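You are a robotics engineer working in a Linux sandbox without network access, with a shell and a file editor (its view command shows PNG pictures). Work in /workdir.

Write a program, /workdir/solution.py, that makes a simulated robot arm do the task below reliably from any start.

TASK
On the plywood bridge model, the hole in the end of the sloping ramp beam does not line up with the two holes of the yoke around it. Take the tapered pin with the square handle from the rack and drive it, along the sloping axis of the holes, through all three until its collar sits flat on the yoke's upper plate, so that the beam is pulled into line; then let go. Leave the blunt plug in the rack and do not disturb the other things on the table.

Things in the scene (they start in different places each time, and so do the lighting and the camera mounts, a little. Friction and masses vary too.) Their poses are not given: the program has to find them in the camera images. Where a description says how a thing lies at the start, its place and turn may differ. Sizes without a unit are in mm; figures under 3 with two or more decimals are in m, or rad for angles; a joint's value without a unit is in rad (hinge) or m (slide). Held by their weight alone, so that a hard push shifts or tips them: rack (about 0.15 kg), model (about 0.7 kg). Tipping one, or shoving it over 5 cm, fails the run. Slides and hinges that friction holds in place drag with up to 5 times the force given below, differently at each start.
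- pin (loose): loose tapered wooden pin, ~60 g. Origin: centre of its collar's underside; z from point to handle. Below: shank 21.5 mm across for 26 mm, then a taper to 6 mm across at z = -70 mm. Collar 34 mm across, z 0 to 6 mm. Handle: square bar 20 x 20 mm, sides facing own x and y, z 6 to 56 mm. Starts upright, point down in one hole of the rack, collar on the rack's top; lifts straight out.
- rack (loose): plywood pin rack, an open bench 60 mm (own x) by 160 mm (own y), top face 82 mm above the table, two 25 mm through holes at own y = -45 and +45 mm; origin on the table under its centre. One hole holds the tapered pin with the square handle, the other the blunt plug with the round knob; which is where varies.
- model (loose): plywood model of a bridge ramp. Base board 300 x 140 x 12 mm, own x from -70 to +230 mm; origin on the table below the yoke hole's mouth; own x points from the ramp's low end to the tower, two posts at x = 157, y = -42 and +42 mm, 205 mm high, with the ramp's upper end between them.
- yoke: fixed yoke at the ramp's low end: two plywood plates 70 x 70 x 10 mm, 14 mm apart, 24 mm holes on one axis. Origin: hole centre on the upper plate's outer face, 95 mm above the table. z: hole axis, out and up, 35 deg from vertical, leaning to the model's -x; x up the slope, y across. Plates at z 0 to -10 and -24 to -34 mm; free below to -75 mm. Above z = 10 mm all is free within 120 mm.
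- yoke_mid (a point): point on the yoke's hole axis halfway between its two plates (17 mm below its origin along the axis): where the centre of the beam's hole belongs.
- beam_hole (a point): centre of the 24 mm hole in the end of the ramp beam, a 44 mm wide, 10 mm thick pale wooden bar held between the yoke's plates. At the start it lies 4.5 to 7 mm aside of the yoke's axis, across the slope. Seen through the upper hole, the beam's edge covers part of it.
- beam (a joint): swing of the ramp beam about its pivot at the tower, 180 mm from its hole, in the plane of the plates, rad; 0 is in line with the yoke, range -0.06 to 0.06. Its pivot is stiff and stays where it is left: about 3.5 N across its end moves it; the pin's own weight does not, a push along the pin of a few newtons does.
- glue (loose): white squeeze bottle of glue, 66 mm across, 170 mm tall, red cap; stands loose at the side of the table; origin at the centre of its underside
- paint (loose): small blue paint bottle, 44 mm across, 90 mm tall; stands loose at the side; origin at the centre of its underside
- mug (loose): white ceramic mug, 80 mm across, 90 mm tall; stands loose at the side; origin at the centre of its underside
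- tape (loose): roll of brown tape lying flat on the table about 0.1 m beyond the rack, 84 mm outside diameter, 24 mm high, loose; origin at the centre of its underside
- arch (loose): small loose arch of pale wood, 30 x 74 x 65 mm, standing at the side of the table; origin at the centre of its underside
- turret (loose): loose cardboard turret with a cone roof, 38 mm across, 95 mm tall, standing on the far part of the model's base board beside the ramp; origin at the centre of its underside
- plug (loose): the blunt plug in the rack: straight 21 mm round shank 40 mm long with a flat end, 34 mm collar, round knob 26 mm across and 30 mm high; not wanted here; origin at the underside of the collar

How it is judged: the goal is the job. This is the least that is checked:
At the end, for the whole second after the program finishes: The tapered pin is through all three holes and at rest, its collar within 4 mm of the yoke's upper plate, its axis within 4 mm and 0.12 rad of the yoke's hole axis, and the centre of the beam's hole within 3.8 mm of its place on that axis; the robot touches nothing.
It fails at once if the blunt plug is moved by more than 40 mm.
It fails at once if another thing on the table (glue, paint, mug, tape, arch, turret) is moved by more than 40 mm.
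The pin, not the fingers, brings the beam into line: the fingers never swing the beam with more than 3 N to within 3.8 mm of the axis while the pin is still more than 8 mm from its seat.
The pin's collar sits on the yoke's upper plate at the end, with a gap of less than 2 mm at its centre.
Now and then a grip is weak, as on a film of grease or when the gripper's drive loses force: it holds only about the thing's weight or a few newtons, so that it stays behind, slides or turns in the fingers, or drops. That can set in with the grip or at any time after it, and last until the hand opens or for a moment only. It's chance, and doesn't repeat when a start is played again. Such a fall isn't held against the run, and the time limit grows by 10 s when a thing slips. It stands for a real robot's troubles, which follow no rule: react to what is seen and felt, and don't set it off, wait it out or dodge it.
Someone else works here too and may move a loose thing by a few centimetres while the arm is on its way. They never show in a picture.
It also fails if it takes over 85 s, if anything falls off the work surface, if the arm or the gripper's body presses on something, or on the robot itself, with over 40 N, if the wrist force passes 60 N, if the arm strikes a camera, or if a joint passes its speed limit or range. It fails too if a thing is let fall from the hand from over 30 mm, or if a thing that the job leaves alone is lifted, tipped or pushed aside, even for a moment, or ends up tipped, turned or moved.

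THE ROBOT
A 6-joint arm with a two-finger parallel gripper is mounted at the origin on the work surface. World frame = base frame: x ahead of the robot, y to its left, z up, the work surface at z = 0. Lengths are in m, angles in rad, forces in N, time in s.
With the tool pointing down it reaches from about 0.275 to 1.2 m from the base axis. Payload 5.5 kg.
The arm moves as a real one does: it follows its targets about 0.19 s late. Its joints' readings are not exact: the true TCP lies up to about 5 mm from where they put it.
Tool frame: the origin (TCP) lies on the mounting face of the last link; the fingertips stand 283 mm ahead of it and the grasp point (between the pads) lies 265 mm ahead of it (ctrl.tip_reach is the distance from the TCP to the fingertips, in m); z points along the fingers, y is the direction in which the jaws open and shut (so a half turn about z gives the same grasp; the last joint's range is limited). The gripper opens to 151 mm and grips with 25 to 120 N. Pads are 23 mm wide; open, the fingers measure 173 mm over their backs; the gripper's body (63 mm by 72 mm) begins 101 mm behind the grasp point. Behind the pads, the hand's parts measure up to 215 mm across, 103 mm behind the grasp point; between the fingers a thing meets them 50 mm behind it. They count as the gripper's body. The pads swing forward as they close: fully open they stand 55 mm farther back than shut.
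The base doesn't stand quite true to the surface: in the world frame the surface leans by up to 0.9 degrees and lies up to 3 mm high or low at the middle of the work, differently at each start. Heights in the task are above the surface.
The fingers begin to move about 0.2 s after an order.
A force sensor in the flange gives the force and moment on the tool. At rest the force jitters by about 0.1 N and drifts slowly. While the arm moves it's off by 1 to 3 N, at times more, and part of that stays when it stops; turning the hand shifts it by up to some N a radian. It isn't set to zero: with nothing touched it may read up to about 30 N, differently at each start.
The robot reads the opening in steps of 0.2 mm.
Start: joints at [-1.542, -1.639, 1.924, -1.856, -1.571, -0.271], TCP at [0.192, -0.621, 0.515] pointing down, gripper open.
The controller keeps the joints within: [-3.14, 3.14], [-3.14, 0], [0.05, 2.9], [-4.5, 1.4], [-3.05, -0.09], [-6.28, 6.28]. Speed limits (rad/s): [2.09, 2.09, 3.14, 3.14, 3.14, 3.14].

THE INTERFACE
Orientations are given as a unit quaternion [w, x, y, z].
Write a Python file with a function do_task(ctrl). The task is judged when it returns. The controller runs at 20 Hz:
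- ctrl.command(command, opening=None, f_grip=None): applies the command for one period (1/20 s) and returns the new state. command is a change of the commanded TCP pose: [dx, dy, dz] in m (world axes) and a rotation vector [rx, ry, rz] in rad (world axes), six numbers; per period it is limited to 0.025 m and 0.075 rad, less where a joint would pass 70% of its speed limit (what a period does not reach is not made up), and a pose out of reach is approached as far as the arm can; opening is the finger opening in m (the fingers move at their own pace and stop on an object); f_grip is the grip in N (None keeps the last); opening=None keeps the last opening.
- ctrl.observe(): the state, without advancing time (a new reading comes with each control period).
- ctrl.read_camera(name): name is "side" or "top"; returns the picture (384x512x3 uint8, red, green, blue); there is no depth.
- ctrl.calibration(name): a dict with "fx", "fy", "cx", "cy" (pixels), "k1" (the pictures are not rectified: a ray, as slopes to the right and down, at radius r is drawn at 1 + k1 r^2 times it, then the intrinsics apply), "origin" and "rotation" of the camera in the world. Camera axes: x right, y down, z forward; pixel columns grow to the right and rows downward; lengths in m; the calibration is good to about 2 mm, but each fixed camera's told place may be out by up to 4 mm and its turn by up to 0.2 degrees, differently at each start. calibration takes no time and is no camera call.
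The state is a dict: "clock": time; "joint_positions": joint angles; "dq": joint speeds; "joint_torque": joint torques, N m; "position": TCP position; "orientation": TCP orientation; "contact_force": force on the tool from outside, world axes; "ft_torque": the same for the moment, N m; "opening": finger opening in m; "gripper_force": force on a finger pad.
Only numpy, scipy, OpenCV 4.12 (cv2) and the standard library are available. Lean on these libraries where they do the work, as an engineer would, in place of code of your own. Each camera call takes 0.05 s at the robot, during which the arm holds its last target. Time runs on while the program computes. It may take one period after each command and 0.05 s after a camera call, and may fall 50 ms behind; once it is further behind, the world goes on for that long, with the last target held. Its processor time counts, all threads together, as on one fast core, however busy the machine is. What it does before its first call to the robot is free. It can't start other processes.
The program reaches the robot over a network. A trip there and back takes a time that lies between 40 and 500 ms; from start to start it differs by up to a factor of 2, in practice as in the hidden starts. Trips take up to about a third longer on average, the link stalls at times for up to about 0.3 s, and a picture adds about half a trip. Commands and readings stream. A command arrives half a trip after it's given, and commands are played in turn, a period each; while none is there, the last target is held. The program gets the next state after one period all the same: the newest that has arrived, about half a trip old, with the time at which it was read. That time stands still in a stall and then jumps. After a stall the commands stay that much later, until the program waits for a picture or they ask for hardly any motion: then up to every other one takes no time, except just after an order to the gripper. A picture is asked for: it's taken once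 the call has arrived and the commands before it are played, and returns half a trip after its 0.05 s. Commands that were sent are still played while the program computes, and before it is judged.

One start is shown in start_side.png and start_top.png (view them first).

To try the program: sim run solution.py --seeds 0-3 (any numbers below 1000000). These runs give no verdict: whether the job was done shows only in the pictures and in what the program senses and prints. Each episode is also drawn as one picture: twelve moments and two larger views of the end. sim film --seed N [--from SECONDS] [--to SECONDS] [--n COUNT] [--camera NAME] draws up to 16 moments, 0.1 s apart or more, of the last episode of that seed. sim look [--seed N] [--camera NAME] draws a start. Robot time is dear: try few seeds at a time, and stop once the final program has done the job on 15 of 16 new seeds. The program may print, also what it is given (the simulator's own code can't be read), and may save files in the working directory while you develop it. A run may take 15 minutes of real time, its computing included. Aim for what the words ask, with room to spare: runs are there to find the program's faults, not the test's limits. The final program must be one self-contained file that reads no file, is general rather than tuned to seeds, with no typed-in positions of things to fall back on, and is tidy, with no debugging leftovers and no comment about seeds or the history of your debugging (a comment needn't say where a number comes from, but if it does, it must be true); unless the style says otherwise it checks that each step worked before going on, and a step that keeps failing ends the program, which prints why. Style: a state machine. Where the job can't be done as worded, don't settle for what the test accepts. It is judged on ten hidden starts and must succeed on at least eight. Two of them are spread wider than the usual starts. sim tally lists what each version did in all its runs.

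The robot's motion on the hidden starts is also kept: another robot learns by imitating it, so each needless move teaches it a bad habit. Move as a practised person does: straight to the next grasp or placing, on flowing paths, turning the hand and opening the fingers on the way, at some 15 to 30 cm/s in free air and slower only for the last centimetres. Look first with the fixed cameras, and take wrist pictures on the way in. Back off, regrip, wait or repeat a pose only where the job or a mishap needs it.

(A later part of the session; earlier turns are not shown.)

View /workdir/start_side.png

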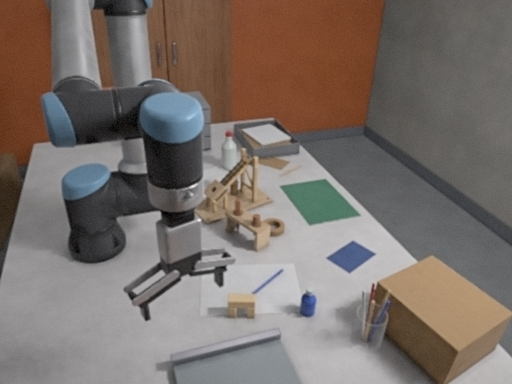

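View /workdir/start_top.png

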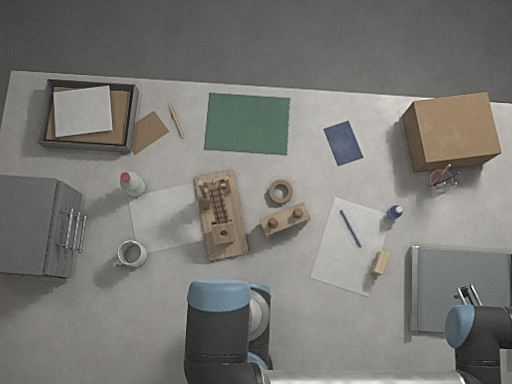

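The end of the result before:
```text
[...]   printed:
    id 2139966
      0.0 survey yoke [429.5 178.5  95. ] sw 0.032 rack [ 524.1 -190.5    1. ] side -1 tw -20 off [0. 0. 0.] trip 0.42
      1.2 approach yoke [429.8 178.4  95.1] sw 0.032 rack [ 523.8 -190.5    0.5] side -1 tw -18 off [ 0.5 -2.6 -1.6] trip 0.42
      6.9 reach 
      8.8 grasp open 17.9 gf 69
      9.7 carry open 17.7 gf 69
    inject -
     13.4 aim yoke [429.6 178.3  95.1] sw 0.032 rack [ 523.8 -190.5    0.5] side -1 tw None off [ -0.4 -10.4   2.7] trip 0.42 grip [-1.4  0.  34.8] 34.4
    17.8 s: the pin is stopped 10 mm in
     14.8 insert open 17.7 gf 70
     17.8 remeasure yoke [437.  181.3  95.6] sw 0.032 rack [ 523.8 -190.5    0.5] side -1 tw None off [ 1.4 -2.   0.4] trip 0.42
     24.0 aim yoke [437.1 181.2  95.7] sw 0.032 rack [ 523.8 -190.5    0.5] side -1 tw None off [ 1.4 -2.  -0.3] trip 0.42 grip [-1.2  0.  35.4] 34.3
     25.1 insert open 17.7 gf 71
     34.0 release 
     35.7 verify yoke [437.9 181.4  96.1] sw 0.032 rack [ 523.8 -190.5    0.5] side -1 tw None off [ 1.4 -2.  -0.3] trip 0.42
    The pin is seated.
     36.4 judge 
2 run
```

```bash
cd /workdir && wc -l solution.py && sed -n 1,620p solution.py
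```

```bash
cd /workdir && sed -n 620,1300p solution.py
```

```text
1218 solution.py
"""Drive the tapered pin from the rack through the yoke and beam of the bridge model.

Seeing: every thing is a set of convex solids. Its pose is found by drawing it into the camera
pictures and moving it until drawing and picture agree. The fingertips are found the same way,
which ties the arm to the cameras.

Doing: a state machine (class Job). The handle is gripped with the hand leaning outward by the
slope of the holes, so that the hand stands upright for the insertion and the wrist stays well
away from the base axis.
"""
import cv2
import numpy as np
from scipy.ndimage import map_coordinates
from scipy.spatial.transform import Rotation

cv2.setNumThreads(1)

MM = 1e-3
PERIOD = 0.05
UP = np.array([0.0, 0.0, 1.0])

SLOPE = np.radians(35)       # hole axis from vertical
PIN_LENGTH = 0.070           # collar to point
RACK_TOP = 0.082
RACK_HOLE = 0.045            # either side of the rack's centre
BEAM_LENGTH = 0.180          # pivot to hole
GRASP_REACH = 0.265          # flange to the point between the pads
WRIST_REACH = 0.382          # last wrist axis but one to that point
GRIP_HEIGHT = 0.034          # where the handle is held, above the collar's underside
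GRIP_FORCE = 70.0
JAW_GAP = 0.050              # opening to pass over the handle
HOVER = 0.080                # last look before a grasp, back along the fingers
STANDOFF = 0.030             # last look before the insertion: point above the plate
OVERHEAD = 0.27              # height at which the hand clears the tower
SEATED = 0.0025              # largest gap seen under a seated collar; it reads to about 1 mm
YIELD = 0.0004               # m/s of sideways give for each N across the pin
FREE_SPEED = 0.27
CARRY_SPEED = 0.20
TURN_SPEED = 0.85
BASE_SPEED = 0.65


# ---------------------------------------------------------------------------------- geometry

def pose(shift=(0, 0, 0), turn=(0, 0, 0)):
    """4x4 transform from a translation and a rotation vector."""
    T = np.eye(4)
    T[:3, :3] = cv2.Rodrigues(np.array(turn, float))[0]
    T[:3, 3] = shift
    return T


def apply(T, points):
    return np.asarray(points) @ T[:3, :3].T + T[:3, 3]


def nudge(T, shift=(0, 0, 0), turn=(0, 0, 0), about=(0, 0, 0)):
    """T turned (world axes) about its own point `about`, then shifted."""
    pivot = apply(T, about)
    return pose(pivot + shift, turn) @ pose(-pivot) @ T


def slid(T, x):
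    """T moved on the table by x = (dx, dy, yaw)."""
    return nudge(T, (x[0], x[1], 0), x[2] * UP)


def turn_between(A, B):
    return Rotation.from_matrix(B[:3, :3] @ A[:3, :3].T).as_rotvec()


def distance(A, B):
    return np.linalg.norm(A[:3, 3] - B[:3, 3])


def heading(T):
    return np.arctan2(T[1, 0], T[0, 0])


def grid(*axes):
    return np.stack(np.meshgrid(*axes, indexing="ij"), -1).reshape(-1, len(axes))


def hand_pose(state):
    """Pose of the point between the pads, as the joints report it."""
    turn = Rotation.from_quat(state["orientation"], scalar_first=True).as_rotvec()
    return pose(state["position"], turn) @ pose((0, 0, GRASP_REACH))


def grip_pose(lean):
    """The hand in the pin's frame: jaws along the pin's y, leaning `lean` toward its x."""
    return pose((0, 0, GRIP_HEIGHT), (0, lean, 0)) @ pose(turn=(np.pi, 0, 0))


def lean_of(grip):
    return np.arctan2(-grip[0, 2], -grip[2, 2])


YOKE = pose((0, 0, 0.095), (0, -SLOPE, 0))    # in the model's frame
inv = np.linalg.inv


# ------------------------------------------------------------------------------------ shapes

class Shape:
    """Convex solids, sized in mm. They are drawn by layer, and from far to near within one."""

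    TRIM = 0.4    # the rasteriser draws each outline about this much too wide

    def __init__(self):
        self.points = np.zeros((0, 3))
        self.faces, self.normals, self.centres, self.middles = [], [], [], []
        self.materials, self.layers = [], []

    def solid(self, lower, upper, material, layer, frame=np.eye(4)):
        points = apply(frame, np.vstack([lower, upper]) * MM)
        n, middle = len(lower), points.mean(0)
        faces = [np.arange(n)]
        if not np.array_equal(lower, upper):
            faces += [np.arange(n) + n]
            faces += [np.array([k, (k + 1) % n, (k + 1) % n + n, k + n]) for k in range(n)]
        for face in faces:
            a, b, c = points[face[:3]]
            normal, centre = np.cross(b - a, c - b), points[face].mean(0)
            normal /= np.linalg.norm(normal)
            self.faces.append(face + len(self.points))
            self.normals.append(-normal if normal @ (centre - middle) < -1e-9 else normal)
            self.centres.append(centre)
            self.middles.append(middle)
            self.materials.append(material)
            self.layers.append(layer)
        self.points = np.vstack([self.points, points])
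        return self

    def box(self, x, y, z, material, layer, frame=np.eye(4)):
        trims = [min(self.TRIM, (b - a) / 8) for a, b in (x, y, z)]
        x, y, z = [(a + t, b - t) for (a, b), t in zip((x, y, z), trims)]
        return self.solid(rectangle(x, y, z[0]), rectangle(x, y, z[1]), material, layer, frame)

    def cone(self, diameters, z, material, layer, frame=np.eye(4)):
        angle = np.arange(12) * np.pi / 6
        ring = np.c_[np.cos(angle), np.sin(angle), 0 * angle]
        # 0.512 gives the 12-sided ring the area of the circle
        lower, upper = [ring * (0.512 * d - self.TRIM) + h * UP for d, h in zip(diameters, z)]
        return self.solid(lower, upper, material, layer, frame)


def rectangle(x, y, z):
    return np.array([(x[0], y[0], z), (x[1], y[0], z), (x[1], y[1], z), (x[0], y[1], z)], float)


def make_model():
    shape = Shape().box((-70, 230), (-70, 70), (0, 12), "board", 0)
    for y, layer in ((42, 3), (-42, 9)):
        shape.box((150, 164), (y - 7, y + 7), (12, 205), "bar", layer)
    for y in (-27, 27):
        for x, top in ((-10, 53), (36, 85)):
            shape.box((x - 5, x + 5), (y - 5, y + 5), (12, top), "bar", 1)
    shape.box((-35, 35), (-35, 35), (-34, -24), "plate", 2, YOKE)
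    shape.box((-35, 35), (-35, 35), (-10, 0), "plate", 7, YOKE)
    return shape.cone((24, 24), (0, 0), "hole", 8, YOKE)


def make_beam():
    """The ramp with the dark track on it; origin at the pivot, axes as the yoke's."""
    shape = Shape().box((-200, 8), (-22, 22), (-22, -12), "bar", 4)
    for x in -127 + 20.4 * np.arange(6):
        shape.box((x - 2, x + 2), (-20, 20), (-11.5, -11.5), "track", 5)
    for y in (-12, 12):
        shape.box((-150, -20), (y - 2, y + 2), (-8, -8), "track", 6)
    return shape


def make_rack():
    shape = Shape().box((-30, 30), (-80, 80), (72, 82), "rack", 2)
    for y in ((-80, -70), (70, 80)):
        shape.box((-30, 30), y, (0, 72), "rack", 1)
    return shape


def make_finger(side):
    """A fingertip; origin on its pad, at the tip."""
    root, tip = [rectangle((-10.7, 10.7), (side, thick * side), z)
                 for thick, z in ((10.0, -48), (9.0, -0.4))]
    return Shape().solid(root, tip, "finger", 3)


def make_shank(length):
    """The pin's shank, as far as `length` mm below the collar."""
    shape = Shape().cone((21.5, 21.5), (-min(length, 26), 0), "peg", 3)
    if length > 26:
        shape.cone((np.interp(length, (26, 70), (21.5, 6)), 21.5), (-length, -26), "peg", 3)
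    return shape


MODEL, BEAM, RACK = make_model(), make_beam(), make_rack()
FINGERS = {side: make_finger(side) for side in (-1, 1)}
EMPTY_HOLE = Shape().cone((25, 25), (0, 0), "gap", 3)
PLUG = Shape().cone((34, 34), (0, 6), "peg", 3).cone((26, 26), (6, 36), "peg", 3)
HEAD = Shape().cone((34, 34), (0, 6), "peg", 3).box((-10, 10), (-10, 10), (6, 56), "peg", 3)
SHANK = make_shank(70)
STUBS = {k: make_shank(4 * k) for k in range(1, 14)}    # what shows of it above the yoke


# A scene is a list of things; a thing is a list of (shape, pose).

def model_thing(model, swing):
    return [(MODEL, model), (BEAM, model @ YOKE @ pose((BEAM_LENGTH, 0, 0), (0, 0, swing)))]


def rack_slot(rack, side):
    return rack @ pose((0, side * RACK_HOLE, RACK_TOP))


def rack_thing(rack, side, twist):
    """The rack with the plug and, unless twist is None, the pin in the hole on `side`."""
    slot = rack_slot(rack, side)
    pin = (EMPTY_HOLE, slot) if twist is None else (HEAD, slot @ pose(turn=twist * UP))
    return [(RACK, rack), (PLUG, rack_slot(rack, -side)), pin]


def pin_thing(pin):
    return [(HEAD, pin), (SHANK, pin)]


def fingertip_depth(opening):
    """How far the fingertips stand ahead of the grasp point: they swing on 80 mm links."""
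    return 0.018 - 0.080 + np.sqrt(0.080 ** 2 - (opening / 2) ** 2)


def finger_thing(hand, opening, grip=None):
    tips = [(shape, hand @ pose((0, side * opening / 2, fingertip_depth(opening))))
            for side, shape in FINGERS.items()]
    return tips if grip is None else tips + pin_thing(hand @ inv(grip))


def outline(thing):
    return np.vstack([apply(T, shape.points) for shape, T in thing])


# ---------------------------------------------------------------------------------- pictures

LIGHT, WARM, RED = 0, 1, 2    # channels: brightness, red less blue, red and blue less green
CHANNELS = np.float32([[0.299, 0.587, 0.114], [1, 0, -1], [1, -2, 1]])
MISFIT = np.float32([5.0, 2.0, 1.5])    # usual difference of drawing and picture, by channel
OPTICS = {"top": (0.63, 0.6, 1.8), "side": (0.77, 0.2, 2.0)}    # blur, sharpening, colour blur
PRESENT = 90                  # drop in misfit, per view, that shows a thing to be there
FINE = 4                      # drawn samples per pixel and axis
ARM_LINKS = [(0.1807, 0, np.pi / 2), (0, -0.6127, 0), (0, -0.57155, 0),
             (0.17415, 0, np.pi / 2), (0.11985, 0, -np.pi / 2), (0.11655, 0, 0)]    # d, a, alpha


def smooth(image, sigma):
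    return cv2.GaussianBlur(image, (0, 0), sigma).reshape(image.shape)


def detail(image, channel):
    """Takes most of the slow variation, such as shadows, out of one channel."""
    return image - (0.85 * smooth(image, 1.5) if channel == LIGHT else 0.5 * smooth(image, 3.0))


def details(image):
    return np.dstack([detail(image[..., :1], LIGHT), detail(image[..., 1:], WARM)])


class View:
    """One picture with its camera. `clear` is 1 where the arm is not in the way."""

    def __init__(self, name, picture, calibration):
        self.name = name
        self.image = picture.astype(np.float32) @ CHANNELS.T
        self.clear = np.ones(picture.shape[:2], np.float32)
        self.focal = np.array([calibration["fx"], calibration["fy"]])
        self.centre = np.array([calibration["cx"], calibration["cy"]])
        self.k1 = calibration["k1"]
        self.origin = np.array(calibration["origin"])
        self.axes = Rotation.from_quat(calibration["rotation"], scalar_first=True).as_matrix()
        self.skew = np.zeros(2)    # pixels by which it disagrees with the top camera

    def project(self, points):
        local = (np.asarray(points) - self.origin) @ self.axes
        ray = local[..., :2] / local[..., 2:]
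        ray = ray * (1 + self.k1 * (ray * ray).sum(-1, keepdims=True))
        return ray * self.focal + self.centre + self.skew

    def optics(self, image, channel):
        blur, sharpening, colour_blur = OPTICS[self.name]
        if channel != LIGHT:
            return cv2.GaussianBlur(image, (11, 11), colour_blur)
        image = cv2.GaussianBlur(image, (5, 5), blur)
        return image + sharpening * (image - cv2.GaussianBlur(image, (7, 7), 1.2))

    def hide(self, points):
        hull = cv2.convexHull(self.project(points).round().astype(np.int32))
        cv2.fillConvexPoly(self.clear, hull, 0)
        cv2.polylines(self.clear, [hull], True, 0, 2)

    def hide_arm(self, joints, hand, opening):
        """Masks out the whole robot but for its fingertips."""
        T, frames = pose(turn=np.pi * UP), []
        for angle, (d, a, alpha) in zip(joints, ARM_LINKS):
            T = T @ pose(d * UP, angle * UP) @ pose((a, 0, 0), (alpha, 0, 0))
            frames.append(T)
        shoulder, elbow, wrist1, wrist2, wrist3, flange = [F[:3, 3] for F in frames]
        across = frames[1][:3, 2]
        chain = [(shoulder * 0, 0.1), (shoulder, 0.1), (shoulder + 0.176 * across, 0.085),
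                 (elbow + 0.176 * across, 0.085), (elbow + 0.04 * across, 0.065),
                 (wrist1 + 0.04 * across, 0.064), (wrist2, 0.062), (wrist3, 0.06),
                 (flange, 0.055), (apply(hand, (0, 0, -0.14)), 0)]
        disc = np.array([(np.cos(a), np.sin(a), 0) for a in np.arange(12) * np.pi / 6])
        for (a, radius), (b, _) in zip(chain, chain[1:]):
            ring = radius * disc @ self.axes.T
            self.hide(np.vstack([a + ring, b + ring]))
        knuckle = fingertip_depth(opening) - 0.045
        for side in (-1, 1):
            reach = side * (opening / 2 + np.array([0, 0.030]))
            self.hide(apply(hand, np.vstack([rectangle((-0.024, 0.024), (0, side * 0.045), -0.125),
                                             rectangle((-0.019, 0.019), reach, knuckle)])))


class Window:
    """The part of a view around some points, and drawings of a scene to compare it with.

    The colours of the faces are not known beforehand: they are solved for from the picture.
    The background is continued inward from around the scene's outline.
    """

    def __init__(self, view, scene, focus, margin=7):
        self.view = view
        pixels, size = view.project(focus), np.array(view.clear.shape[::-1])
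        self.corner = np.clip(np.floor(pixels.min(0)).astype(int) - margin, 0, size - 12)
        far = np.clip(np.ceil(pixels.max(0)).astype(int) + margin + 1, self.corner + 12, size)
        self.area = np.s_[self.corner[1]:far[1], self.corner[0]:far[0]]
        self.image, self.clear = view.image[self.area], view.clear[self.area]
        self.weight = np.dstack([self.clear] * 3)

        seen, first = [], 0
        for thing in scene:
            remoteness = np.linalg.norm((thing[0][1][:3, 3] - view.origin)[:2])
            on_table = thing[0][0] in (MODEL, RACK)
            for shape, T in thing:
                normals = np.array(shape.normals) @ T[:3, :3].T
                facing = ((view.origin - apply(T, shape.centres)) * normals).sum(1) > 0
                depth = np.linalg.norm(view.origin - apply(T, shape.middles), axis=1)
                corners = view.project(apply(T, shape.points))
                for i in np.flatnonzero(facing):
                    face = shape.faces[i]
                    if (corners[face].max(0) > self.corner - 3).all() and \
                            (corners[face].min(0) < far + 3).all():
                        order = (-remoteness if on_table else 0, shape.layers[i], -depth[i])
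                        seen.append((order, face + first, normals[i], shape.materials[i]))
                first += len(shape.points)
        seen.sort(key=lambda entry: entry[0])
        self.faces = [entry[1] for entry in seen]
        normals = np.array([entry[2] for entry in seen]).reshape(-1, 3)
        materials = np.array([entry[3] for entry in seen])
        # Faces of one material are expected to be alike, the more so if they face the same way.
        alike = (materials[:, None] == materials) * (100 + np.exp(1.5 * (normals @ normals.T - 1)))
        self.colour_prior = inv(alike + 0.1 * np.eye(len(seen)))

    def draw(self, scene, skew=0):
        """Finely sampled picture of face numbers; 0 is the background."""
        pixels = self.view.project(np.vstack([outline(thing) for thing in scene])) + skew
        pixels = np.round(((pixels - self.corner + 0.5) * FINE - 0.5) * 16).astype(np.int32)
        labels = np.zeros(np.multiply(self.clear.shape, FINE), np.uint8)
        for number, face in enumerate(self.faces, 1):
            cv2.fillConvexPoly(labels, pixels[face], number, cv2.LINE_8, 4)
        return labels

    def learn_colours(self, labels):
        (h, w), n = self.clear.shape, len(self.faces) + 1
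        pixel = (np.arange(h * FINE) // FINE * w)[:, None] + np.arange(w * FINE) // FINE
        cover = np.bincount((pixel * n + labels).ravel(), minlength=h * w * n) / FINE ** 2
        cover = cover.astype(np.float32).reshape(h, w, n)
        outside = (cover[..., 0] > 0.99).astype(np.float32)
        self.background = np.empty_like(self.image)
        self.paint = np.zeros((256, 4), np.float32)
        self.paint[0, 3] = 1
        for channel, guard, stiffness in ((LIGHT, 3, 0.1), (WARM, 7, 0.5), (RED, 7, 1.0)):
            if channel != RED:    # the two colour channels share their blur
                share = self.view.optics(cover, channel).reshape(h, w, n)
                rows = np.flatnonzero(share[..., 0] < 0.99)
                basis = detail(share, channel).reshape(-1, n)[rows, 1:]
            picture = self.image[..., channel]
            known = cv2.erode(outside, np.ones((guard, guard))) * self.clear
            pair = np.dstack([known * picture, known])
            pair = smooth(pair, 1.3) + 1e-2 * smooth(pair, 4) + 1e-4 * smooth(pair, 12)
            self.background[..., channel] = background = pair[..., 0] / (pair[..., 1] + 1e-12)
            rest = detail(picture - share[..., 0] * background, channel).ravel()[rows]
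            weighted = basis.T * self.weight[..., channel].ravel()[rows]
            self.paint[1:n, channel] = np.linalg.solve(
                weighted @ basis + stiffness * self.colour_prior, weighted @ rest)

    def render(self, labels):
        """The drawing as the camera would show it."""
        flat = cv2.resize(cv2.LUT(cv2.merge([labels] * 4), self.paint[None]),
                          self.clear.shape[::-1], interpolation=cv2.INTER_AREA)
        light, colour = self.view.optics(flat, LIGHT), self.view.optics(flat, WARM)
        return np.dstack([light[..., 0] + light[..., 3] * self.background[..., 0],
                          colour[..., 1:3] + colour[..., 3:] * self.background[..., 1:]])


def fit(views, scene_of, focus, step=(), spread=(), rounds=6, find_skew=False):
    """Robust Gauss-Newton fit of the numbers x in scene_of(x) to the views, from x = 0.

    step is a change of each number that moves the drawing by about a third of a pixel, spread
    how far it is expected to be from 0. With find_skew the last two numbers are a shift of the
    side picture. Returns x and the remaining misfit.
    """
    step, spread = np.array(step, float), np.array(spread, float)
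    x = np.zeros(len(step))
    windows = [Window(view, scene_of(x), focus) for view in views]
    windows = [window for window in windows if window.clear.mean() > 0.1]

    def draw(window, x):
        return window.draw(scene_of(x), x[-2:] if find_skew and window.view.name == "side" else 0)

    for count in range(rounds + 1):
        normal, gradient, misfit = np.diag((step / spread) ** 2), -x * step / spread ** 2, 0.0
        scale = MISFIT * (2 if count < min(2, rounds) else 1)
        for window in windows:
            labels = draw(window, x)
            if count % 2 == 0:
                window.learn_colours(labels)
            error = details(window.image - window.render(labels)) / scale
            window.weight = window.clear[..., None] / (1 + error ** 2)
            misfit += float((window.clear[..., None] * np.log1p(error ** 2)).sum())
            if count == rounds:
                continue
            if count % 2 == 0:
                window.slopes = np.array([details(window.render(draw(window, x + d))
                                                  - window.render(draw(window, x - d))) / 2
                                          for d in np.diag(step)])
            slopes = (window.slopes / scale).reshape(len(x), -1)
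            weighted = 0.1 * slopes * window.weight.ravel()    # neighbouring pixels err together
            normal, gradient = normal + weighted @ slopes.T, gradient + weighted @ error.ravel()
        if count < rounds:
            x = x + step * np.clip(1.3 * np.linalg.solve(normal, gradient), -3, 3)
    return x, misfit


def misfit_of(views, scene, focus):
    return fit(views, lambda x: scene, focus, rounds=0)[1]


def search(views, thing, shifts, signal):
    """For each shift of the thing, how far signal(image) stands out within its outline."""
    points, score = outline(thing), np.zeros(len(shifts))
    middle = points.mean(0)
    for view in views:
        window = Window(view, [thing], points)
        inside = cv2.resize(np.float32(window.draw([thing]) > 0), window.clear.shape[::-1],
                            interpolation=cv2.INTER_AREA)
        template = smooth(inside, 0.8) - smooth(inside, 3)
        moves = view.project(middle + shifts) - view.project(middle)
        pad = int(np.abs(moves).max()) + 2
        size = np.array(template.shape[::-1]) + 2 * pad
        centre = tuple(window.corner - pad + (size - 1) / 2)
        picture, clear = [cv2.getRectSubPix(layer, tuple(size), centre)
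                          for layer in (signal(view.image), view.clear)]
        picture = clear * (picture - smooth(picture * clear, 4) / (smooth(clear, 4) + 1e-6))
        match = cv2.matchTemplate(picture, template, cv2.TM_CCORR)
        score += map_coordinates(match, (moves + pad).T[::-1], order=1)
    return score


def best_match(views, thing_at, candidates, shifts, signal):
    """The candidate pose, shifted, at which a thing matches the views best.

    Of shifts that look alike, as along one camera's line of sight, the shortest is taken.
    """
    scores = np.array([search(views, thing_at(T), shifts, signal) for T in candidates])
    length = (shifts ** 2).sum(1)
    scores = scores * (1 - 0.2 * length / length.max())
    which, shift = np.unravel_index(scores.argmax(), scores.shape)
    return nudge(candidates[which], shifts[shift])


def woodiness(image):
    return np.clip(image[..., WARM] - np.median(image[::8, ::8, WARM]), 0, 35)


def darkness(image):
    return -np.minimum(image[..., LIGHT], 130)


def redness(image):
    warm = woodiness(image)
    return warm + 2 * np.clip(image[..., RED] - np.median(image[::8, ::8, RED]), 0, warm)


def find_slab(view, size, height):
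    """Pose of the wooden rectangle of this size within the arm's reach, and its score (0 to 1)."""
    cell = 0.005
    xs, ys = np.arange(0.15, 1.0, cell), np.arange(-0.6, 0.6, cell)
    pixels = view.project(grid(xs, ys, [height])).astype(np.float32).reshape(len(xs), len(ys), 2)
    warm = cv2.remap(np.ascontiguousarray(view.image[..., WARM]), pixels, None, cv2.INTER_LINEAR)
    wood = np.clip((warm - np.median(warm) - 4) / 20, 0, 1)
    half = int(np.hypot(*size) / 2 / cell) + 5
    a, b = np.mgrid[-half:half + 1, -half:half + 1] * cell
    best = (-np.inf, None)
    for yaw in np.radians(np.arange(-88, 90, 4)):
        beyond = np.maximum(abs(a * np.cos(yaw) + b * np.sin(yaw)) - size[0] / 2,
                            abs(b * np.cos(yaw) - a * np.sin(yaw)) - size[1] / 2)
        inside, rim = beyond < 0, (beyond >= 0) & (beyond < 0.016)
        score = cv2.filter2D(wood, -1, np.float32(inside / inside.sum() - rim / rim.sum()))
        i, j = np.unravel_index(score.argmax(), score.shape)
        if score[i, j] > best[0]:
            best = (score[i, j], pose((xs[i], ys[j], 0), yaw * UP))
    return best[1], best[0]


# ------------------------------------------------------------------------------------- world

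class World:
    """Where things are, in the frame in which the top camera sees them."""

    def __init__(self):
        self.model = self.rack = None
        self.swing = 0.0             # of the beam
        self.side = 1                # the rack's hole that belongs to the pin
        self.twist = 0.0             # of the handle while the pin is in the rack, else None
        self.roll = 0.0              # of the pin about its axis in the yoke
        self.skew = np.zeros(2)      # of the side camera
        self.backdrop = None         # the top picture before the pin was taken
        self.offset = np.zeros(3)    # where the hand is seen, less where the joints put it

    @property
    def yoke(self):
        """The yoke's frame, without the slight lean that the model is given to fit the pictures."""
        return pose(apply(self.model, YOKE[:3, 3]), heading(self.model) * UP) @ pose(turn=(0, -SLOPE, 0))

    def scene(self):
        return [model_thing(self.model, self.swing), rack_thing(self.rack, self.side, self.twist)]

    def survey(self, views):
        """Finds the model and the rack from scratch; says whether both are there."""
        top, side = views
        board, board_score = find_slab(top, (0.300, 0.140), 0.012)
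        self.rack, rack_score = find_slab(top, (0.066, 0.160), 0.075)
        if min(board_score, rack_score) < 0.45:
            return False
        self.model = board @ pose((-0.080, 0, 0))
        self.backdrop = top.image
        focus = outline(model_thing(self.model, 0))

        def model_at(x):
            return nudge(self.model, (*x[:2], 0), x[2:5], YOKE[:3, 3])

        step, spread = [MM, MM, 0.008, 0.008, 0.008], [0.01, 0.01, 0.005, 0.002, 0.1]
        results = []
        for swing in (-0.032, 0.032):
            x, misfit = fit([top], lambda x: [model_thing(model_at(x), swing)], focus, step, spread)
            results.append((misfit, swing, model_at(x)))
        _, self.swing, self.model = min(results, key=lambda result: result[0])

        across = grid(*[np.arange(-14, 15, 1) * MM] * 2) @ side.axes[:, :2].T
        seen = best_match([side], lambda T: model_thing(T, 0), [self.model], across, woodiness)
        side.skew = side.skew + side.project(seen[:3, 3]) - side.project(self.model[:3, 3])

        x, _ = fit(views, lambda x: [model_thing(model_at(x), self.swing)], focus,
                   step + [0.3, 0.3], spread + [3, 3], rounds=4, find_skew=True)
        self.model = model_at(x)
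        self.skew = side.skew = side.skew + x[5:]
        self.refine_rack(views, [])
        return True

    def follow(self, views, T, thing_at, others):
        """Pose of a thing that someone may have moved on the table; T itself if nobody has."""
        turned = [nudge(T, turn=yaw * UP) for yaw in np.arange(-3, 4) * 0.1]
        span = np.arange(-70, 71, 2) * MM
        found = best_match(views, thing_at, turned, grid(span, span, [0]), woodiness)
        if distance(found, T) < 0.005 and np.linalg.norm(turn_between(found, T)) < 0.05:
            return T
        focus = outline(thing_at(T) + thing_at(found))
        results = []
        for start in (T, found):
            x, misfit = fit(views, lambda x: [thing_at(slid(start, x))] + others,
                            focus, [MM, 1.5 * MM, 0.012], [0.02, 0.02, 0.2], rounds=8)
            results.append((misfit, slid(start, x)))
        best = min(results, key=lambda result: result[0])[1]
        moved = distance(best, T) > 0.004 or np.linalg.norm(turn_between(best, T)) > 0.04
        return best if moved else T

    def track_rack(self, views, hand):
        self.rack = self.follow(views, self.rack, lambda T: rack_thing(T, self.side, self.twist),
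                                [self.scene()[0]] + hand)
        self.refine_rack(views, hand)

    def refine_rack(self, views, hand):
        def scene_of(x):
            rack = nudge(self.rack, x[:3], x[3] * UP, RACK_TOP * UP)
            return [rack_thing(rack, self.side, self.twist), self.scene()[0]] + hand

        x, _ = fit(views, scene_of, outline(self.scene()[1]), [MM, MM, MM, 0.015],
                   [0.01, 0.01, 0.003, 0.1])
        self.rack = nudge(self.rack, x[:3], x[3] * UP, RACK_TOP * UP)

    def track_model(self, views, hand):
        others = [self.scene()[1]] + hand
        self.model = self.follow(views, self.model, lambda T: model_thing(T, self.swing), others)
        near = apply(self.yoke, grid([-0.04, 0.09], [-0.05, 0.05], [-0.05, 0]))
        x, _ = fit(views, lambda x: [model_thing(nudge(self.model, x), self.swing)] + others, near,
                   [MM] * 3, [MM] * 3, rounds=4)
        self.model = nudge(self.model, x)

    def identify_pin(self, views, hand, sides=(-1, 1)):
        """Decides in which of these holes the pin stands and how its handle is turned.

        Returns by how much that hole fits better than the other.
        """
        twists = np.radians(np.arange(0, 90, 15))
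        focus = outline([(HEAD, rack_slot(self.rack, side)) for side in sides])
        rest = [self.scene()[0]] + hand
        misfit = {side: np.array([misfit_of(views, [rack_thing(self.rack, side, twist)] + rest, focus)
                                  for twist in twists]) for side in sides}
        self.side = min(sides, key=lambda side: misfit[side].min())
        self.twist = np.angle(-misfit[self.side] @ np.exp(4j * twists)) / 4
        return np.ptp([values.min() for values in misfit.values()])
```

```text

    def find_fingers(self, views, hand, opening, grip=None):
        """Corrects the offset between the joints and the cameras."""
        span = np.arange(-13.5, 13.6, 1.5) * MM
        seen = best_match(views, lambda T: finger_thing(T, opening), [hand],
                          grid(span, span, span), darkness)
        x, _ = fit(views, lambda x: [finger_thing(nudge(seen, x), opening, grip)] + self.scene(),
                   outline(finger_thing(seen, opening, grip)), [MM] * 3, [0.004] * 3)
        self.offset = self.offset + seen[:3, 3] + x - hand[:3, 3]

    def find_held_pin(self, views, hand, opening, pin):
        """The pin, which may have slid or turned between the pads; corrects the offset too.

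        Returns the poses of the hand and the pin as seen.
        """
        jaw, held_at = hand[:3, 1], GRIP_HEIGHT * UP
        turned = [nudge(pin, turn=angle * jaw, about=held_at) for angle in np.arange(-6, 7) * 0.12]
        span = np.arange(-36, 37, 2) * MM
        found = best_match(views, lambda T: [(SHANK, T)], turned,
                           grid(span, [0], span) @ hand[:3, :3].T, redness)
        focus = outline(pin_thing(pin) + pin_thing(found))
        results = []
        for start in (pin, found):
            def poses(x):
                slide = x[:3] + hand[:3, :3] @ (x[3], 0, x[4])
                return nudge(hand, x[:3]), nudge(start, slide, x[5] * jaw, held_at)

            def scene_of(x):
                return [finger_thing(poses(x)[0], opening) + pin_thing(poses(x)[1])] + self.scene()

            x, misfit = fit(views, scene_of, focus, [MM] * 5 + [0.02], [1.5 * MM] * 3 + [0.003] * 2 + [0.03])
            results.append((misfit, x[:3], *poses(x)))
        _, shift, hand, pin = min(results, key=lambda result: result[0])
        self.offset = self.offset + shift
        return hand, pin

    def pin_in_rack(self, views, hand):
        """Whether the pin stands in its own hole in the rack; notes its twist if so."""
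        focus = outline([(HEAD, rack_slot(self.rack, self.side))])
        self.twist = None
        without = misfit_of(views, self.scene() + hand, focus)
        self.identify_pin(views, hand, [self.side])
        if without - misfit_of(views, self.scene() + hand, focus) < PRESENT * len(views):
            self.twist = None
        return self.twist is not None

    def pin_in_yoke(self, views, hand):
        """Pose of the pin if it stands in the yoke, else None. Part of the way in, it may sag."""
        def pin_at(gap, sag):
            return self.yoke @ pose(turn=(*sag, 0)) @ pose(gap * UP, self.roll * UP)

        def scene_of(gap, sag):
            pin = pin_at(gap, sag)
            shank = [(STUBS[round(gap / MM / 4)], pin)] if gap > 0.004 else []
            return self.scene() + [[(HEAD, pin)] + shank] + hand

        def best_of(trials):
            return min((misfit_of(views, scene_of(gap, sag), focus), gap, sag) for gap, sag in trials)

        focus = apply(self.yoke, grid([-0.035, 0.017], [-0.017, 0.017], [0, 0.1]))
        enough = misfit_of(views, self.scene() + hand, focus) - PRESENT * len(views)
        best, gap, sag = best_of((gap, (0, 0)) for gap in np.arange(-2, 9) * MM)
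        if gap > SEATED or best > enough:
            best, gap, sag = min((best, gap, sag), best_of(
                (gap, (0, -rate * gap)) for gap in np.arange(12, 53, 4) * MM for rate in (0, 3, 6)))
        if best > enough:
            return None
        if gap > 0.008:
            sag = sag + fit(views, lambda x: scene_of(gap, sag + x), focus, [0.015] * 2, [0.05] * 2)[0]
        return pin_at(gap, sag)

    def pin_lying(self, views, hand):
        """Pose of the pin if it is seen lying somewhere, else None; its x axis points up."""
        top, side = views
        before = redness(self.backdrop)
        middle = (self.model[:3, 3] + self.rack[:3, 3]) / 2 + 0.017 * UP
        span = np.arange(-0.36, 0.36, 0.003)
        shifts = grid(span, 1.3 * span, [0])
        shifts = shifts[np.linalg.norm(shifts + middle, axis=1) > 0.2]
        lying = [pose(middle, yaw * UP) @ pose(turn=(0, -np.pi / 2, 0))
                 for yaw in np.arange(24) * np.pi / 12]
        scores = np.array([search([top], pin_thing(T), shifts,
                                  lambda image: np.maximum(redness(image) - before, 0))
                           for T in lying])
        results = []
        for _ in range(3):
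            which, shift = np.unravel_index(scores.argmax(), scores.shape)
            found = nudge(lying[which], shifts[shift])
            scores[:, np.linalg.norm(shifts - shifts[shift], axis=1) < 0.05] = 0
            sight = top.origin - found[:3, 3]
            rise = np.outer(np.arange(0, 100, 2) * MM, sight / sight[2])
            raised = best_match([side], pin_thing, [found], rise, redness)
            focus = outline(pin_thing(found) + pin_thing(raised))
            empty = misfit_of(views, self.scene() + hand, focus)
            for start in [found] + [raised] * int(distance(found, raised) > 0.005):
                for half_turn, pitch in ((0, -0.15), (0, 0.15), (np.pi, 0)):
                    def pin_at(x):
                        pin = nudge(start, x[:3], (half_turn + x[3]) * UP, -0.007 * UP)
                        return pin @ pose(turn=(0, pitch + x[4], 0))

                    x, misfit = fit(views, lambda x: self.scene() + [pin_thing(pin_at(x))] + hand,
                                    focus, [MM, MM, MM, 0.02, 0.02], [0.01, 0.01, 0.006, 0.2, 0.2])
                    results.append((empty - misfit, pin_at(x)))
            gain, pin = max(results, key=lambda result: result[0])
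            if gain > 4 * PRESENT:
                break
        return pin if gain > PRESENT else None


# --------------------------------------------------------------------------------------- arm

def base_angle(hand):
    """The first joint's angle for this pose of the hand."""
    x, y, _ = apply(hand, -WRIST_REACH * UP)
    return np.arctan2(y, x) - np.arcsin(min(ARM_LINKS[3][0] / np.hypot(x, y), 1))


class Arm:
    """Moves the point between the pads; all poses are in the world's (the cameras') frame."""

    def __init__(self, ctrl, world):
        self.ctrl, self.world = ctrl, world
        self.state = ctrl.observe()
        self.command = hand_pose(self.state)
        self.tare()
        self.slack = 1     # periods since the pads last pressed firmly
        self.trips = []    # measured times there and back over the network

    @property
    def trip(self):
        return np.mean(self.trips or [0.4])

    def safe_speed(self, run_on):
        """The speed at which the arm goes no farther than run_on before a contact can stop it."""
        return run_on / (self.trip + 0.25)

    @property
    def target(self):
        return nudge(self.command, self.world.offset)

    @property
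    def hand(self):
        return nudge(hand_pose(self.state), self.world.offset)

    @property
    def opening(self):
        return self.state["opening"]

    def step(self, target, **gripper):
        command = nudge(target, -self.world.offset)
        old, new = [T @ pose(-GRASP_REACH * UP) for T in (self.command, command)]
        self.state = self.ctrl.command(np.r_[new[:3, 3] - old[:3, 3], turn_between(old, new)],
                                       **gripper)
        self.command = command
        self.slack = 0 if self.state["gripper_force"] > 0.6 * GRIP_FORCE else self.slack + 1

    def hold(self, seconds, until=lambda: False, **gripper):
        for _ in range(round(seconds / PERIOD)):
            self.step(self.target, **gripper)
            if until():
                return True
        return False

    def move(self, legs, trouble=lambda: False, blend=0.45, **gripper):
        """One flowing motion through legs of (pose, speed); False if trouble() cut it short."""
        start = last = self.target
        times, knots = [0.0], [np.r_[start[:3, 3], 0, 0, 0]]
        for T, speed in legs:
            times.append(times[-1] + max(distance(last, T) / speed, 1e-3,
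                                         abs(base_angle(T) - base_angle(last)) / BASE_SPEED,
                                         np.linalg.norm(turn_between(last, T)) / TURN_SPEED))
            knots.append(np.r_[T[:3, 3], turn_between(start, T)])
            last = T
        kernel = np.hanning(round(blend / PERIOD) + 2)[1:-1]
        lead = (len(kernel) - 2) * PERIOD
        ticks = np.arange(-lead, times[-1] + lead + 2 * PERIOD, PERIOD)
        path = np.array([np.convolve(np.interp(ticks, times, column), kernel / kernel.sum(), "valid")
                         for column in np.transpose(knots)]).T
        for point in path:
            self.step(nudge(start, point[:3] - start[:3, 3], point[3:]), **gripper)
            if trouble():
                return False
        return True

    def look(self, *names, settle=True):
        """Pictures with the arm at rest."""
        if settle:    # the arm has the length of a trip to cover what the readings show to be left
            left = np.interp(self.trip, (0.05, 0.35), (0.0005, 0.005))
            self.hold(1.5, lambda: distance(self.hand, self.target) < left)
        views, asked = [], []
        for name in names:
            asked.append(self.state["clock"])
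            views.append(View(name, self.ctrl.read_camera(name), self.ctrl.calibration(name)))
            self.state = self.ctrl.observe()
        if len(names) > 1:    # a picture takes a period and a trip and a half
            self.trips.append(np.clip((self.state["clock"] - asked[-1] - PERIOD) / 1.5, 0.04, 0.7))
        for view in views:
            if view.name == "side":
                view.skew = self.world.skew
            view.hide_arm(self.state["joint_positions"], self.hand, self.opening)
        if settle and distance(self.hand, self.target) > 0.003:    # the controller cut a move short
            self.command = hand_pose(self.state)
        return views

    def fingers(self, grip=None):
        """The fingertips as a scene, with the pin if it is held in this grip."""
        return [finger_thing(self.hand, self.opening, grip)]

    def tare(self):
        self.zero = self.state["contact_force"].copy()

    @property
    def force(self):
        return self.state["contact_force"] - self.zero


# --------------------------------------------------------------------------------------- job

def heading_in_sight(point):
    """The way for the hand to lean, by the slope, so that both cameras see its fingertips there.

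    To the right of straight outward: the forearm is then out of the top camera's line of sight
    and the hand is not yet in the side camera's.
    """
    return np.radians(-28) + 0.4 * np.arctan2(point[1], point[0])


class Job:
    """The state machine: each state is a method that returns the next one, or None at the end."""

    TRIES = 6

    def __init__(self, ctrl):
        self.world = World()
        self.arm = Arm(ctrl, self.world)
        self.pin = None           # its pose, when last seen
        self.grip = None          # the hand's pose in the pin's frame
        self.misses = 0           # insertions stopped with the present grip
        self.pushes = 0           # finished so far; each further one is firmer
        self.reason = ""          # the latest thing that went wrong

    def run(self):
        state, visits = self.survey, {}
        while state:
            name = state.__name__
            visits[name] = visits.get(name, 0) + 1
            if visits[name] > self.TRIES:
                print(f"Giving up in '{name}': {self.reason}.")
                return
            state = state()

    def mishap(self, reason, state):
        self.reason = reason
        print(f"{self.arm.state['clock']:.1f} s: {reason}")
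        return state

    def holding(self):
        return 0.012 < self.arm.opening < 0.031

    def upright(self):
        return self.pin[2, 2] > 0.95

    def firm(self):
        return self.arm.slack == 0

    def weak(self):
        """Not firm for longer than a handle takes to settle between the pads."""
        return self.arm.slack > 2

    def close_on_handle(self):
        arm = self.arm
        arm.hold(1.6, lambda: self.firm() or arm.opening < 0.01, opening=0.0, f_grip=GRIP_FORCE)
        self.misses = 0
        return self.firm() and self.holding()

    def open_fingers(self):
        return self.arm.hold(2.0, lambda: self.arm.opening > 0.034, opening=JAW_GAP)

    def descend(self, goal):
        """Brings the open fingers down around the handle; False if they meet something."""
        self.arm.tare()
        legs = [(goal @ pose(-0.07 * UP), CARRY_SPEED), (goal @ pose(-0.025 * UP), 0.12), (goal, 0.06)]
        return self.arm.move(legs, lambda: np.linalg.norm(self.arm.force) > 10, blend=0.3)

    def pin_at_depth(self, depth, aside=(0, 0)):
        """The hand's pose with the pin's point `depth` below the yoke's upper face."""
        return self.world.yoke @ pose((*aside, PIN_LENGTH - depth), self.world.roll * UP) @ self.grip

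    def depth_of(self, hand):
        return PIN_LENGTH - (inv(self.world.yoke) @ hand @ inv(self.grip))[2, 3]

    def plan_rack_grasp(self):
        """Chooses the handle's faces to grip, and returns the pose from which to look first."""
        world = self.world
        slot = rack_slot(world.rack, world.side)
        in_sight = heading_in_sight(slot[:3, 3])
        tower = apply(world.model, [(0.157, y, 0.205) for y in (-0.042, 0.042)])
        self.grip = grip_pose(SLOPE)

        def merit(pin):
            room = np.linalg.norm(tower - apply(pin @ self.grip, (0, 0, -0.1)), axis=1).min()
            return np.cos(heading(pin) - in_sight - 0.35) - 15 * max(0, 0.10 - room)

        twist = world.twist or 0.0
        self.pin = max((slot @ pose(turn=(twist + k * np.pi / 2) * UP) for k in range(4)), key=merit)
        lean_to = np.clip(heading(self.pin), in_sight - 0.15, in_sight)
        return pose(slot[:3, 3], lean_to * UP) @ self.grip @ pose(-HOVER * UP)

    def travel(self, goal, opening):
        """Takes the empty hand to a pose, over the top of everything if that is far away."""
        arm, legs = self.arm, []
        if np.linalg.norm((goal - arm.target)[:2, 3]) > 0.10:
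            here, there = [nudge(T, max(0, OVERHEAD - T[2, 3]) * UP) for T in (arm.target, goal)]
            legs = [(here, FREE_SPEED)] * int(arm.target[2, 3] < 0.24) + [(there, FREE_SPEED)]
        arm.move(legs + [(goal, CARRY_SPEED)], blend=0.6, opening=opening)

    def withdraw(self, *further):
        """Draws the pin back out of the yoke, from where the hand really is."""
        arm = self.arm
        arm.step(self.pin_at_depth(min(self.depth_of(arm.hand), self.depth_of(arm.target))))
        arm.move([(self.pin_at_depth(-STANDOFF), 0.08), *further], blend=0.3)

    def stand_back(self):
        """Takes the arm up and to the left, where it hides the work from neither camera."""
        if self.arm.target[2, 3] < 0.2:
            self.open_fingers()
        self.travel(pose((0.36, 0.42, OVERHEAD), UP) @ grip_pose(0.5), JAW_GAP)

    # The usual course: survey, approach, reach, grasp, carry, aim, insert, release, verify, judge.

    def survey(self):
        views = self.arm.look("top", "side")
        if not self.world.survey(views):
            return self.mishap("the model and the rack are not both in sight", self.survey)
        self.world.identify_pin(views, [])
        return self.approach

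    def approach(self):
        """Hovers by the pin and looks again, at the rack and at the fingers."""
        arm, world = self.arm, self.world
        self.travel(self.plan_rack_grasp(), JAW_GAP)
        views = arm.look("top", "side")
        world.track_rack(views, arm.fingers())
        world.find_fingers(views, arm.hand, arm.opening)
        if world.twist is None:    # it has been handled: its hole is known, but is it there?
            if not world.pin_in_rack(views, arm.fingers()):
                return self.mishap("the pin is not in the rack", self.find_pin)
        elif world.identify_pin(views, arm.fingers()) < PRESENT:
            return self.mishap("cannot tell the pin from the plug", self.survey_again)
        world.track_model(views, arm.fingers())
        return self.reach

    def reach(self):
        self.plan_rack_grasp()
        if not self.descend(self.pin @ self.grip):
            return self.mishap("the fingers met something on the way to the handle", self.approach)
        self.world.twist, self.world.roll = None, 0.0
        return self.grasp

    def grasp(self):
        if self.close_on_handle():
            return self.carry
        if self.holding():
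            return self.mishap("the grip is weak", self.loosen)
        self.open_fingers()
        return self.mishap("the fingers missed the handle",
                           self.approach if self.upright() else self.find_pin)

    def carry(self):
        arm = self.arm
        start = arm.target
        legs = [(nudge(start, 0.02 * UP), 0.08)]
        if self.upright():
            legs += [(nudge(start, 0.13 * UP), CARRY_SPEED)]
        else:    # picked up from where it fell: it is turned to the yoke above everything
            above = self.pin_at_depth(-0.19)
            legs += [(nudge(start, (above[2, 3] - start[2, 3]) * UP), CARRY_SPEED), (above, CARRY_SPEED)]
        legs += [(self.pin_at_depth(-0.075), CARRY_SPEED), (self.pin_at_depth(-STANDOFF), 0.15)]

        def weak_at_once():
            return self.weak() and distance(arm.target, start) < 0.024

        if arm.move(legs, lambda: not self.holding() or weak_at_once()):
            return self.aim
        if self.holding():
            return self.mishap("the grip is weak", self.loosen)
        by_rack = self.upright() and np.linalg.norm((arm.hand - start)[:2, 3]) < 0.02
        return self.mishap("the pin slipped out", self.approach if by_rack else self.find_pin)

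    def aim(self):
        """Looks at the pin in the hand and at the yoke together."""
        arm, world = self.arm, self.world
        views = arm.look("side")
        if not self.holding():
            return self.mishap("the pin slipped out", self.find_pin)
        yoke, expected = world.yoke, arm.hand @ inv(self.grip)
        world.track_model(views, arm.fingers(self.grip))
        hand, self.pin = world.find_held_pin(views, arm.hand, arm.opening, expected)
        self.grip = inv(self.pin) @ hand
        turned = np.linalg.norm(turn_between(expected, self.pin)) > 0.09
        if lean_of(self.grip) < np.radians(20) or self.misses > 2:
            return self.mishap("the pin sits badly in the fingers", self.put_back)
        if turned or distance(yoke, world.yoke) > 0.012:
            arm.move([(self.pin_at_depth(-STANDOFF), 0.10)])
            return self.mishap("the pin turned in the fingers" if turned else "the model was moved",
                               self.aim)
        arm.tare()
        return self.insert

    def insert(self):
        """Along the axis: gently into the holes, on over the taper, slowing to the seat."""
        arm, world = self.arm, self.world
        between_holes = np.array([0, -0.4 * BEAM_LENGTH * world.swing])
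        give = np.zeros(2)    # how far the hand has yielded to forces across the pin

        def on_axis(depth):
            return self.pin_at_depth(depth, give + between_holes * np.interp(depth, (0.015, 0.045), (1, 0)))

        # What the hand is off the axis at first is taken out over the first stretch.
        depth = first = self.depth_of(arm.target)
        stretch = max(-0.004 - first, 0.008)
        off = (arm.target - on_axis(first))[:3, 3], turn_between(on_axis(first), arm.target)
        speed, drag, was_firm = 0.0, 0.0, self.firm()
        unsure = first > 0    # of how far the seat is: after a regrip, or once the grip was weak
        while depth < PIN_LENGTH + 0.015:
            if depth < 0.015:
                wanted = np.clip((-0.002 - depth) * 6, arm.safe_speed(0.006), 0.06)
            else:
                wanted = np.clip((PIN_LENGTH - 0.005 - depth) * 1.6, arm.safe_speed(0.0019), 0.04)
            if unsure and depth > 0:
                wanted = min(wanted, arm.safe_speed(0.0024))
            speed = min(wanted, speed + 0.008)
            depth += speed * PERIOD
            left = 0.5 + 0.5 * np.cos(np.pi * min((depth - first) / stretch, 1))
            arm.step(nudge(on_axis(depth), left * off[0], left * off[1]))

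            reached = self.depth_of(arm.hand)
            *across, push = arm.force @ world.yoke[:3, :3]
            unsure = unsure or not self.firm()
            if not self.holding():
                return self.mishap("the pin slipped out", self.find_pin)
            if reached < 0 and was_firm and self.weak():
                return self.mishap("the grip weakened", self.back_out)
            if reached < 0.024 and first < 0:
                if push > np.interp(reached, (0.008, 0.016, 0.024), (3.5, 8, 20)):
                    return self.mishap(f"the pin is stopped {reached / MM:.0f} mm in", self.remeasure)
                continue
            if reached < PIN_LENGTH - 0.010 and not unsure:
                drag, limit = max(push, 0.0), 32.0
            else:
                limit = max(drag + 6, 12.0 + 5 * self.pushes if unsure else 0.0)
            if push > limit:
                arm.step(on_axis(depth - 0.001))    # eases off before the fingers open
                return self.release
            excess = across - np.clip(across, -1.5, 1.5)
            give = np.clip(give + YIELD * excess * PERIOD, -0.003, 0.003)
        return self.mishap("no seat is felt", self.remeasure)

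    def release(self):
        if not self.open_fingers():
            return self.mishap("the fingers do not open", self.release)
        self.arm.move([(self.arm.target @ pose(-HOVER * UP), CARRY_SPEED)])
        return self.verify

    def verify(self):
        arm, world = self.arm, self.world
        views = arm.look("side", settle=False)
        world.track_model(views, arm.fingers())
        self.pin = world.pin_in_yoke(views, arm.fingers())
        if self.pin is None:
            return self.mishap("the pin is not seen in the yoke", self.find_pin)
        self.pushes += 1
        return self.judge

    def judge(self):
        gap = (inv(self.world.yoke) @ self.pin)[2, 3]
        if gap > SEATED:
            return self.mishap(f"the collar stands {gap / MM:.0f} mm off the plate", self.regrip)
        print("The pin is seated.")
        return None

    # Recovery.

    def survey_again(self):
        self.stand_back()
        return self.survey

    def loosen(self):
        """Lets go of a pin that has hardly left its place, to grip it afresh."""
        self.open_fingers()
        self.arm.move([(self.pin @ self.grip, 0.06)], blend=0.2)
        return self.grasp

    def back_out(self):
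        self.withdraw()
        return self.aim

    def remeasure(self):
        """After a miss: shows the fingers to both cameras, as one alone can't tell depth."""
        arm, world = self.arm, self.world
        self.misses += 1
        point = apply(world.model, (-0.05, 0, 0.25))
        shown = (pose(point, heading_in_sight(point) * UP) @ pose(turn=(0, SLOPE - lean_of(self.grip), 0))
                 @ pose(-GRIP_HEIGHT * UP) @ self.grip)
        self.withdraw((shown, CARRY_SPEED))
        views = arm.look("top", "side")
        if not self.holding():
            return self.mishap("the pin slipped out", self.find_pin)
        world.track_model(views, arm.fingers(self.grip))
        world.find_fingers(views, arm.hand, arm.opening, self.grip)
        arm.move([(self.pin_at_depth(-0.06), CARRY_SPEED), (self.pin_at_depth(-STANDOFF), 0.15)])
        return self.aim

    def put_back(self):
        """Stands the pin in the rack again, to take it afresh."""
        arm, world = self.arm, self.world
        slot = pose(rack_slot(world.rack, world.side)[:3, 3], (heading(world.model) + world.roll) * UP)

        def over_slot(height):
            return slot @ pose(height * UP) @ self.grip

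        start = arm.target
        legs = [(nudge(start, max(0, over_slot(0.13)[2, 3] - start[2, 3]) * UP), CARRY_SPEED),
                (over_slot(0.13), CARRY_SPEED), (over_slot(PIN_LENGTH + 0.015), 0.12)]
        if not arm.move(legs, lambda: not self.holding()):
            return self.mishap("the pin slipped out", self.find_pin)
        views = arm.look("side")
        if not self.holding():
            return self.mishap("the pin slipped out", self.find_pin)
        expected = arm.hand @ inv(self.grip)
        world.track_rack(views, arm.fingers(self.grip))
        hand, pin = world.find_held_pin(views, arm.hand, arm.opening, expected)
        self.grip = inv(pin) @ hand
        slot[:3, 3] = rack_slot(world.rack, world.side)[:3, 3]
        arm.tare()
        legs = [(over_slot(PIN_LENGTH + 0.004), 0.04), (over_slot(PIN_LENGTH - 0.008), arm.safe_speed(0.006)),
                (over_slot(0.006), 0.06)]
        if not arm.move(legs, lambda: arm.force[2] > 6, blend=0.3):
            return self.mishap("the pin does not enter the rack", self.put_back)
        self.open_fingers()
        arm.move([(arm.target @ pose(-0.05 * UP), CARRY_SPEED)], blend=0.3)
        return self.approach

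    def find_pin(self):
        """Looks for a lost pin: in the rack, in the yoke, then lying anywhere."""
        arm, world = self.arm, self.world
        world.twist = None
        self.stand_back()
        views = arm.look("top", "side")
        world.track_rack(views, [])
        world.track_model(views, [])
        if world.pin_in_rack(views, []):
            return self.approach
        self.pin = world.pin_in_yoke(views, [])
        if self.pin is not None:
            return self.judge
        self.pin = world.pin_lying(views, [])
        if self.pin is not None:
            return self.pick_up
        return self.mishap("the pin is nowhere to be seen", self.find_pin)

    def regrip(self):
        """Takes hold of the pin where it stands in the yoke."""
        self.grip = grip_pose(SLOPE)
        goal = self.pin @ self.grip
        self.travel(goal @ pose(-HOVER * UP), JAW_GAP)
        if not self.descend(goal):
            return self.mishap("the fingers met something on the way to the handle", self.find_pin)
        if not self.close_on_handle():
            return self.mishap("no firm grip on the handle", self.find_pin)
        return self.insert

    def pick_up(self):
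        """Takes the lying pin by its handle, the hand leaning a little toward the handle's end.

        Held so nearly crosswise, it goes into the yoke with the hand turned aside of the ramp.
        """
        arm, pin = self.arm, self.pin
        handle = apply(pin, (GRIP_HEIGHT + 0.003) * UP)
        handle[2] = max(handle[2], pin[2, 3] + 0.007)    # keeps the fingertips off the ground
        upright = pose(handle, np.arctan2(-pin[1, 2], -pin[0, 2]) * UP) @ pose(turn=(np.pi, 0, 0))
        for lean in np.arange(0.35, -0.01, -0.05):
            goal = upright @ pose(turn=(0, lean, 0))
            if np.linalg.norm(apply(goal, -WRIST_REACH * UP)[:2]) > 0.23:    # clear of the base axis
                break
        if goal[:3, 0] @ arm.target[:3, 0] < 0:
            goal = goal @ pose(turn=np.pi * UP)
        self.travel(nudge(goal, 0.06 * UP), 0.042)
        self.world.find_fingers(arm.look("side"), arm.hand, arm.opening)
        arm.tare()
        legs = [(nudge(goal, 0.022 * UP), 0.10), (goal, arm.safe_speed(0.006))]
        if not arm.move(legs, lambda: np.linalg.norm(arm.force) > 6, blend=0.3):
            arm.step(nudge(arm.hand, 0.003 * UP))
        self.grip, self.world.roll = inv(pin) @ arm.target, np.radians(45)
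        return self.grasp


def do_task(ctrl):
    Job(ctrl).run()
```

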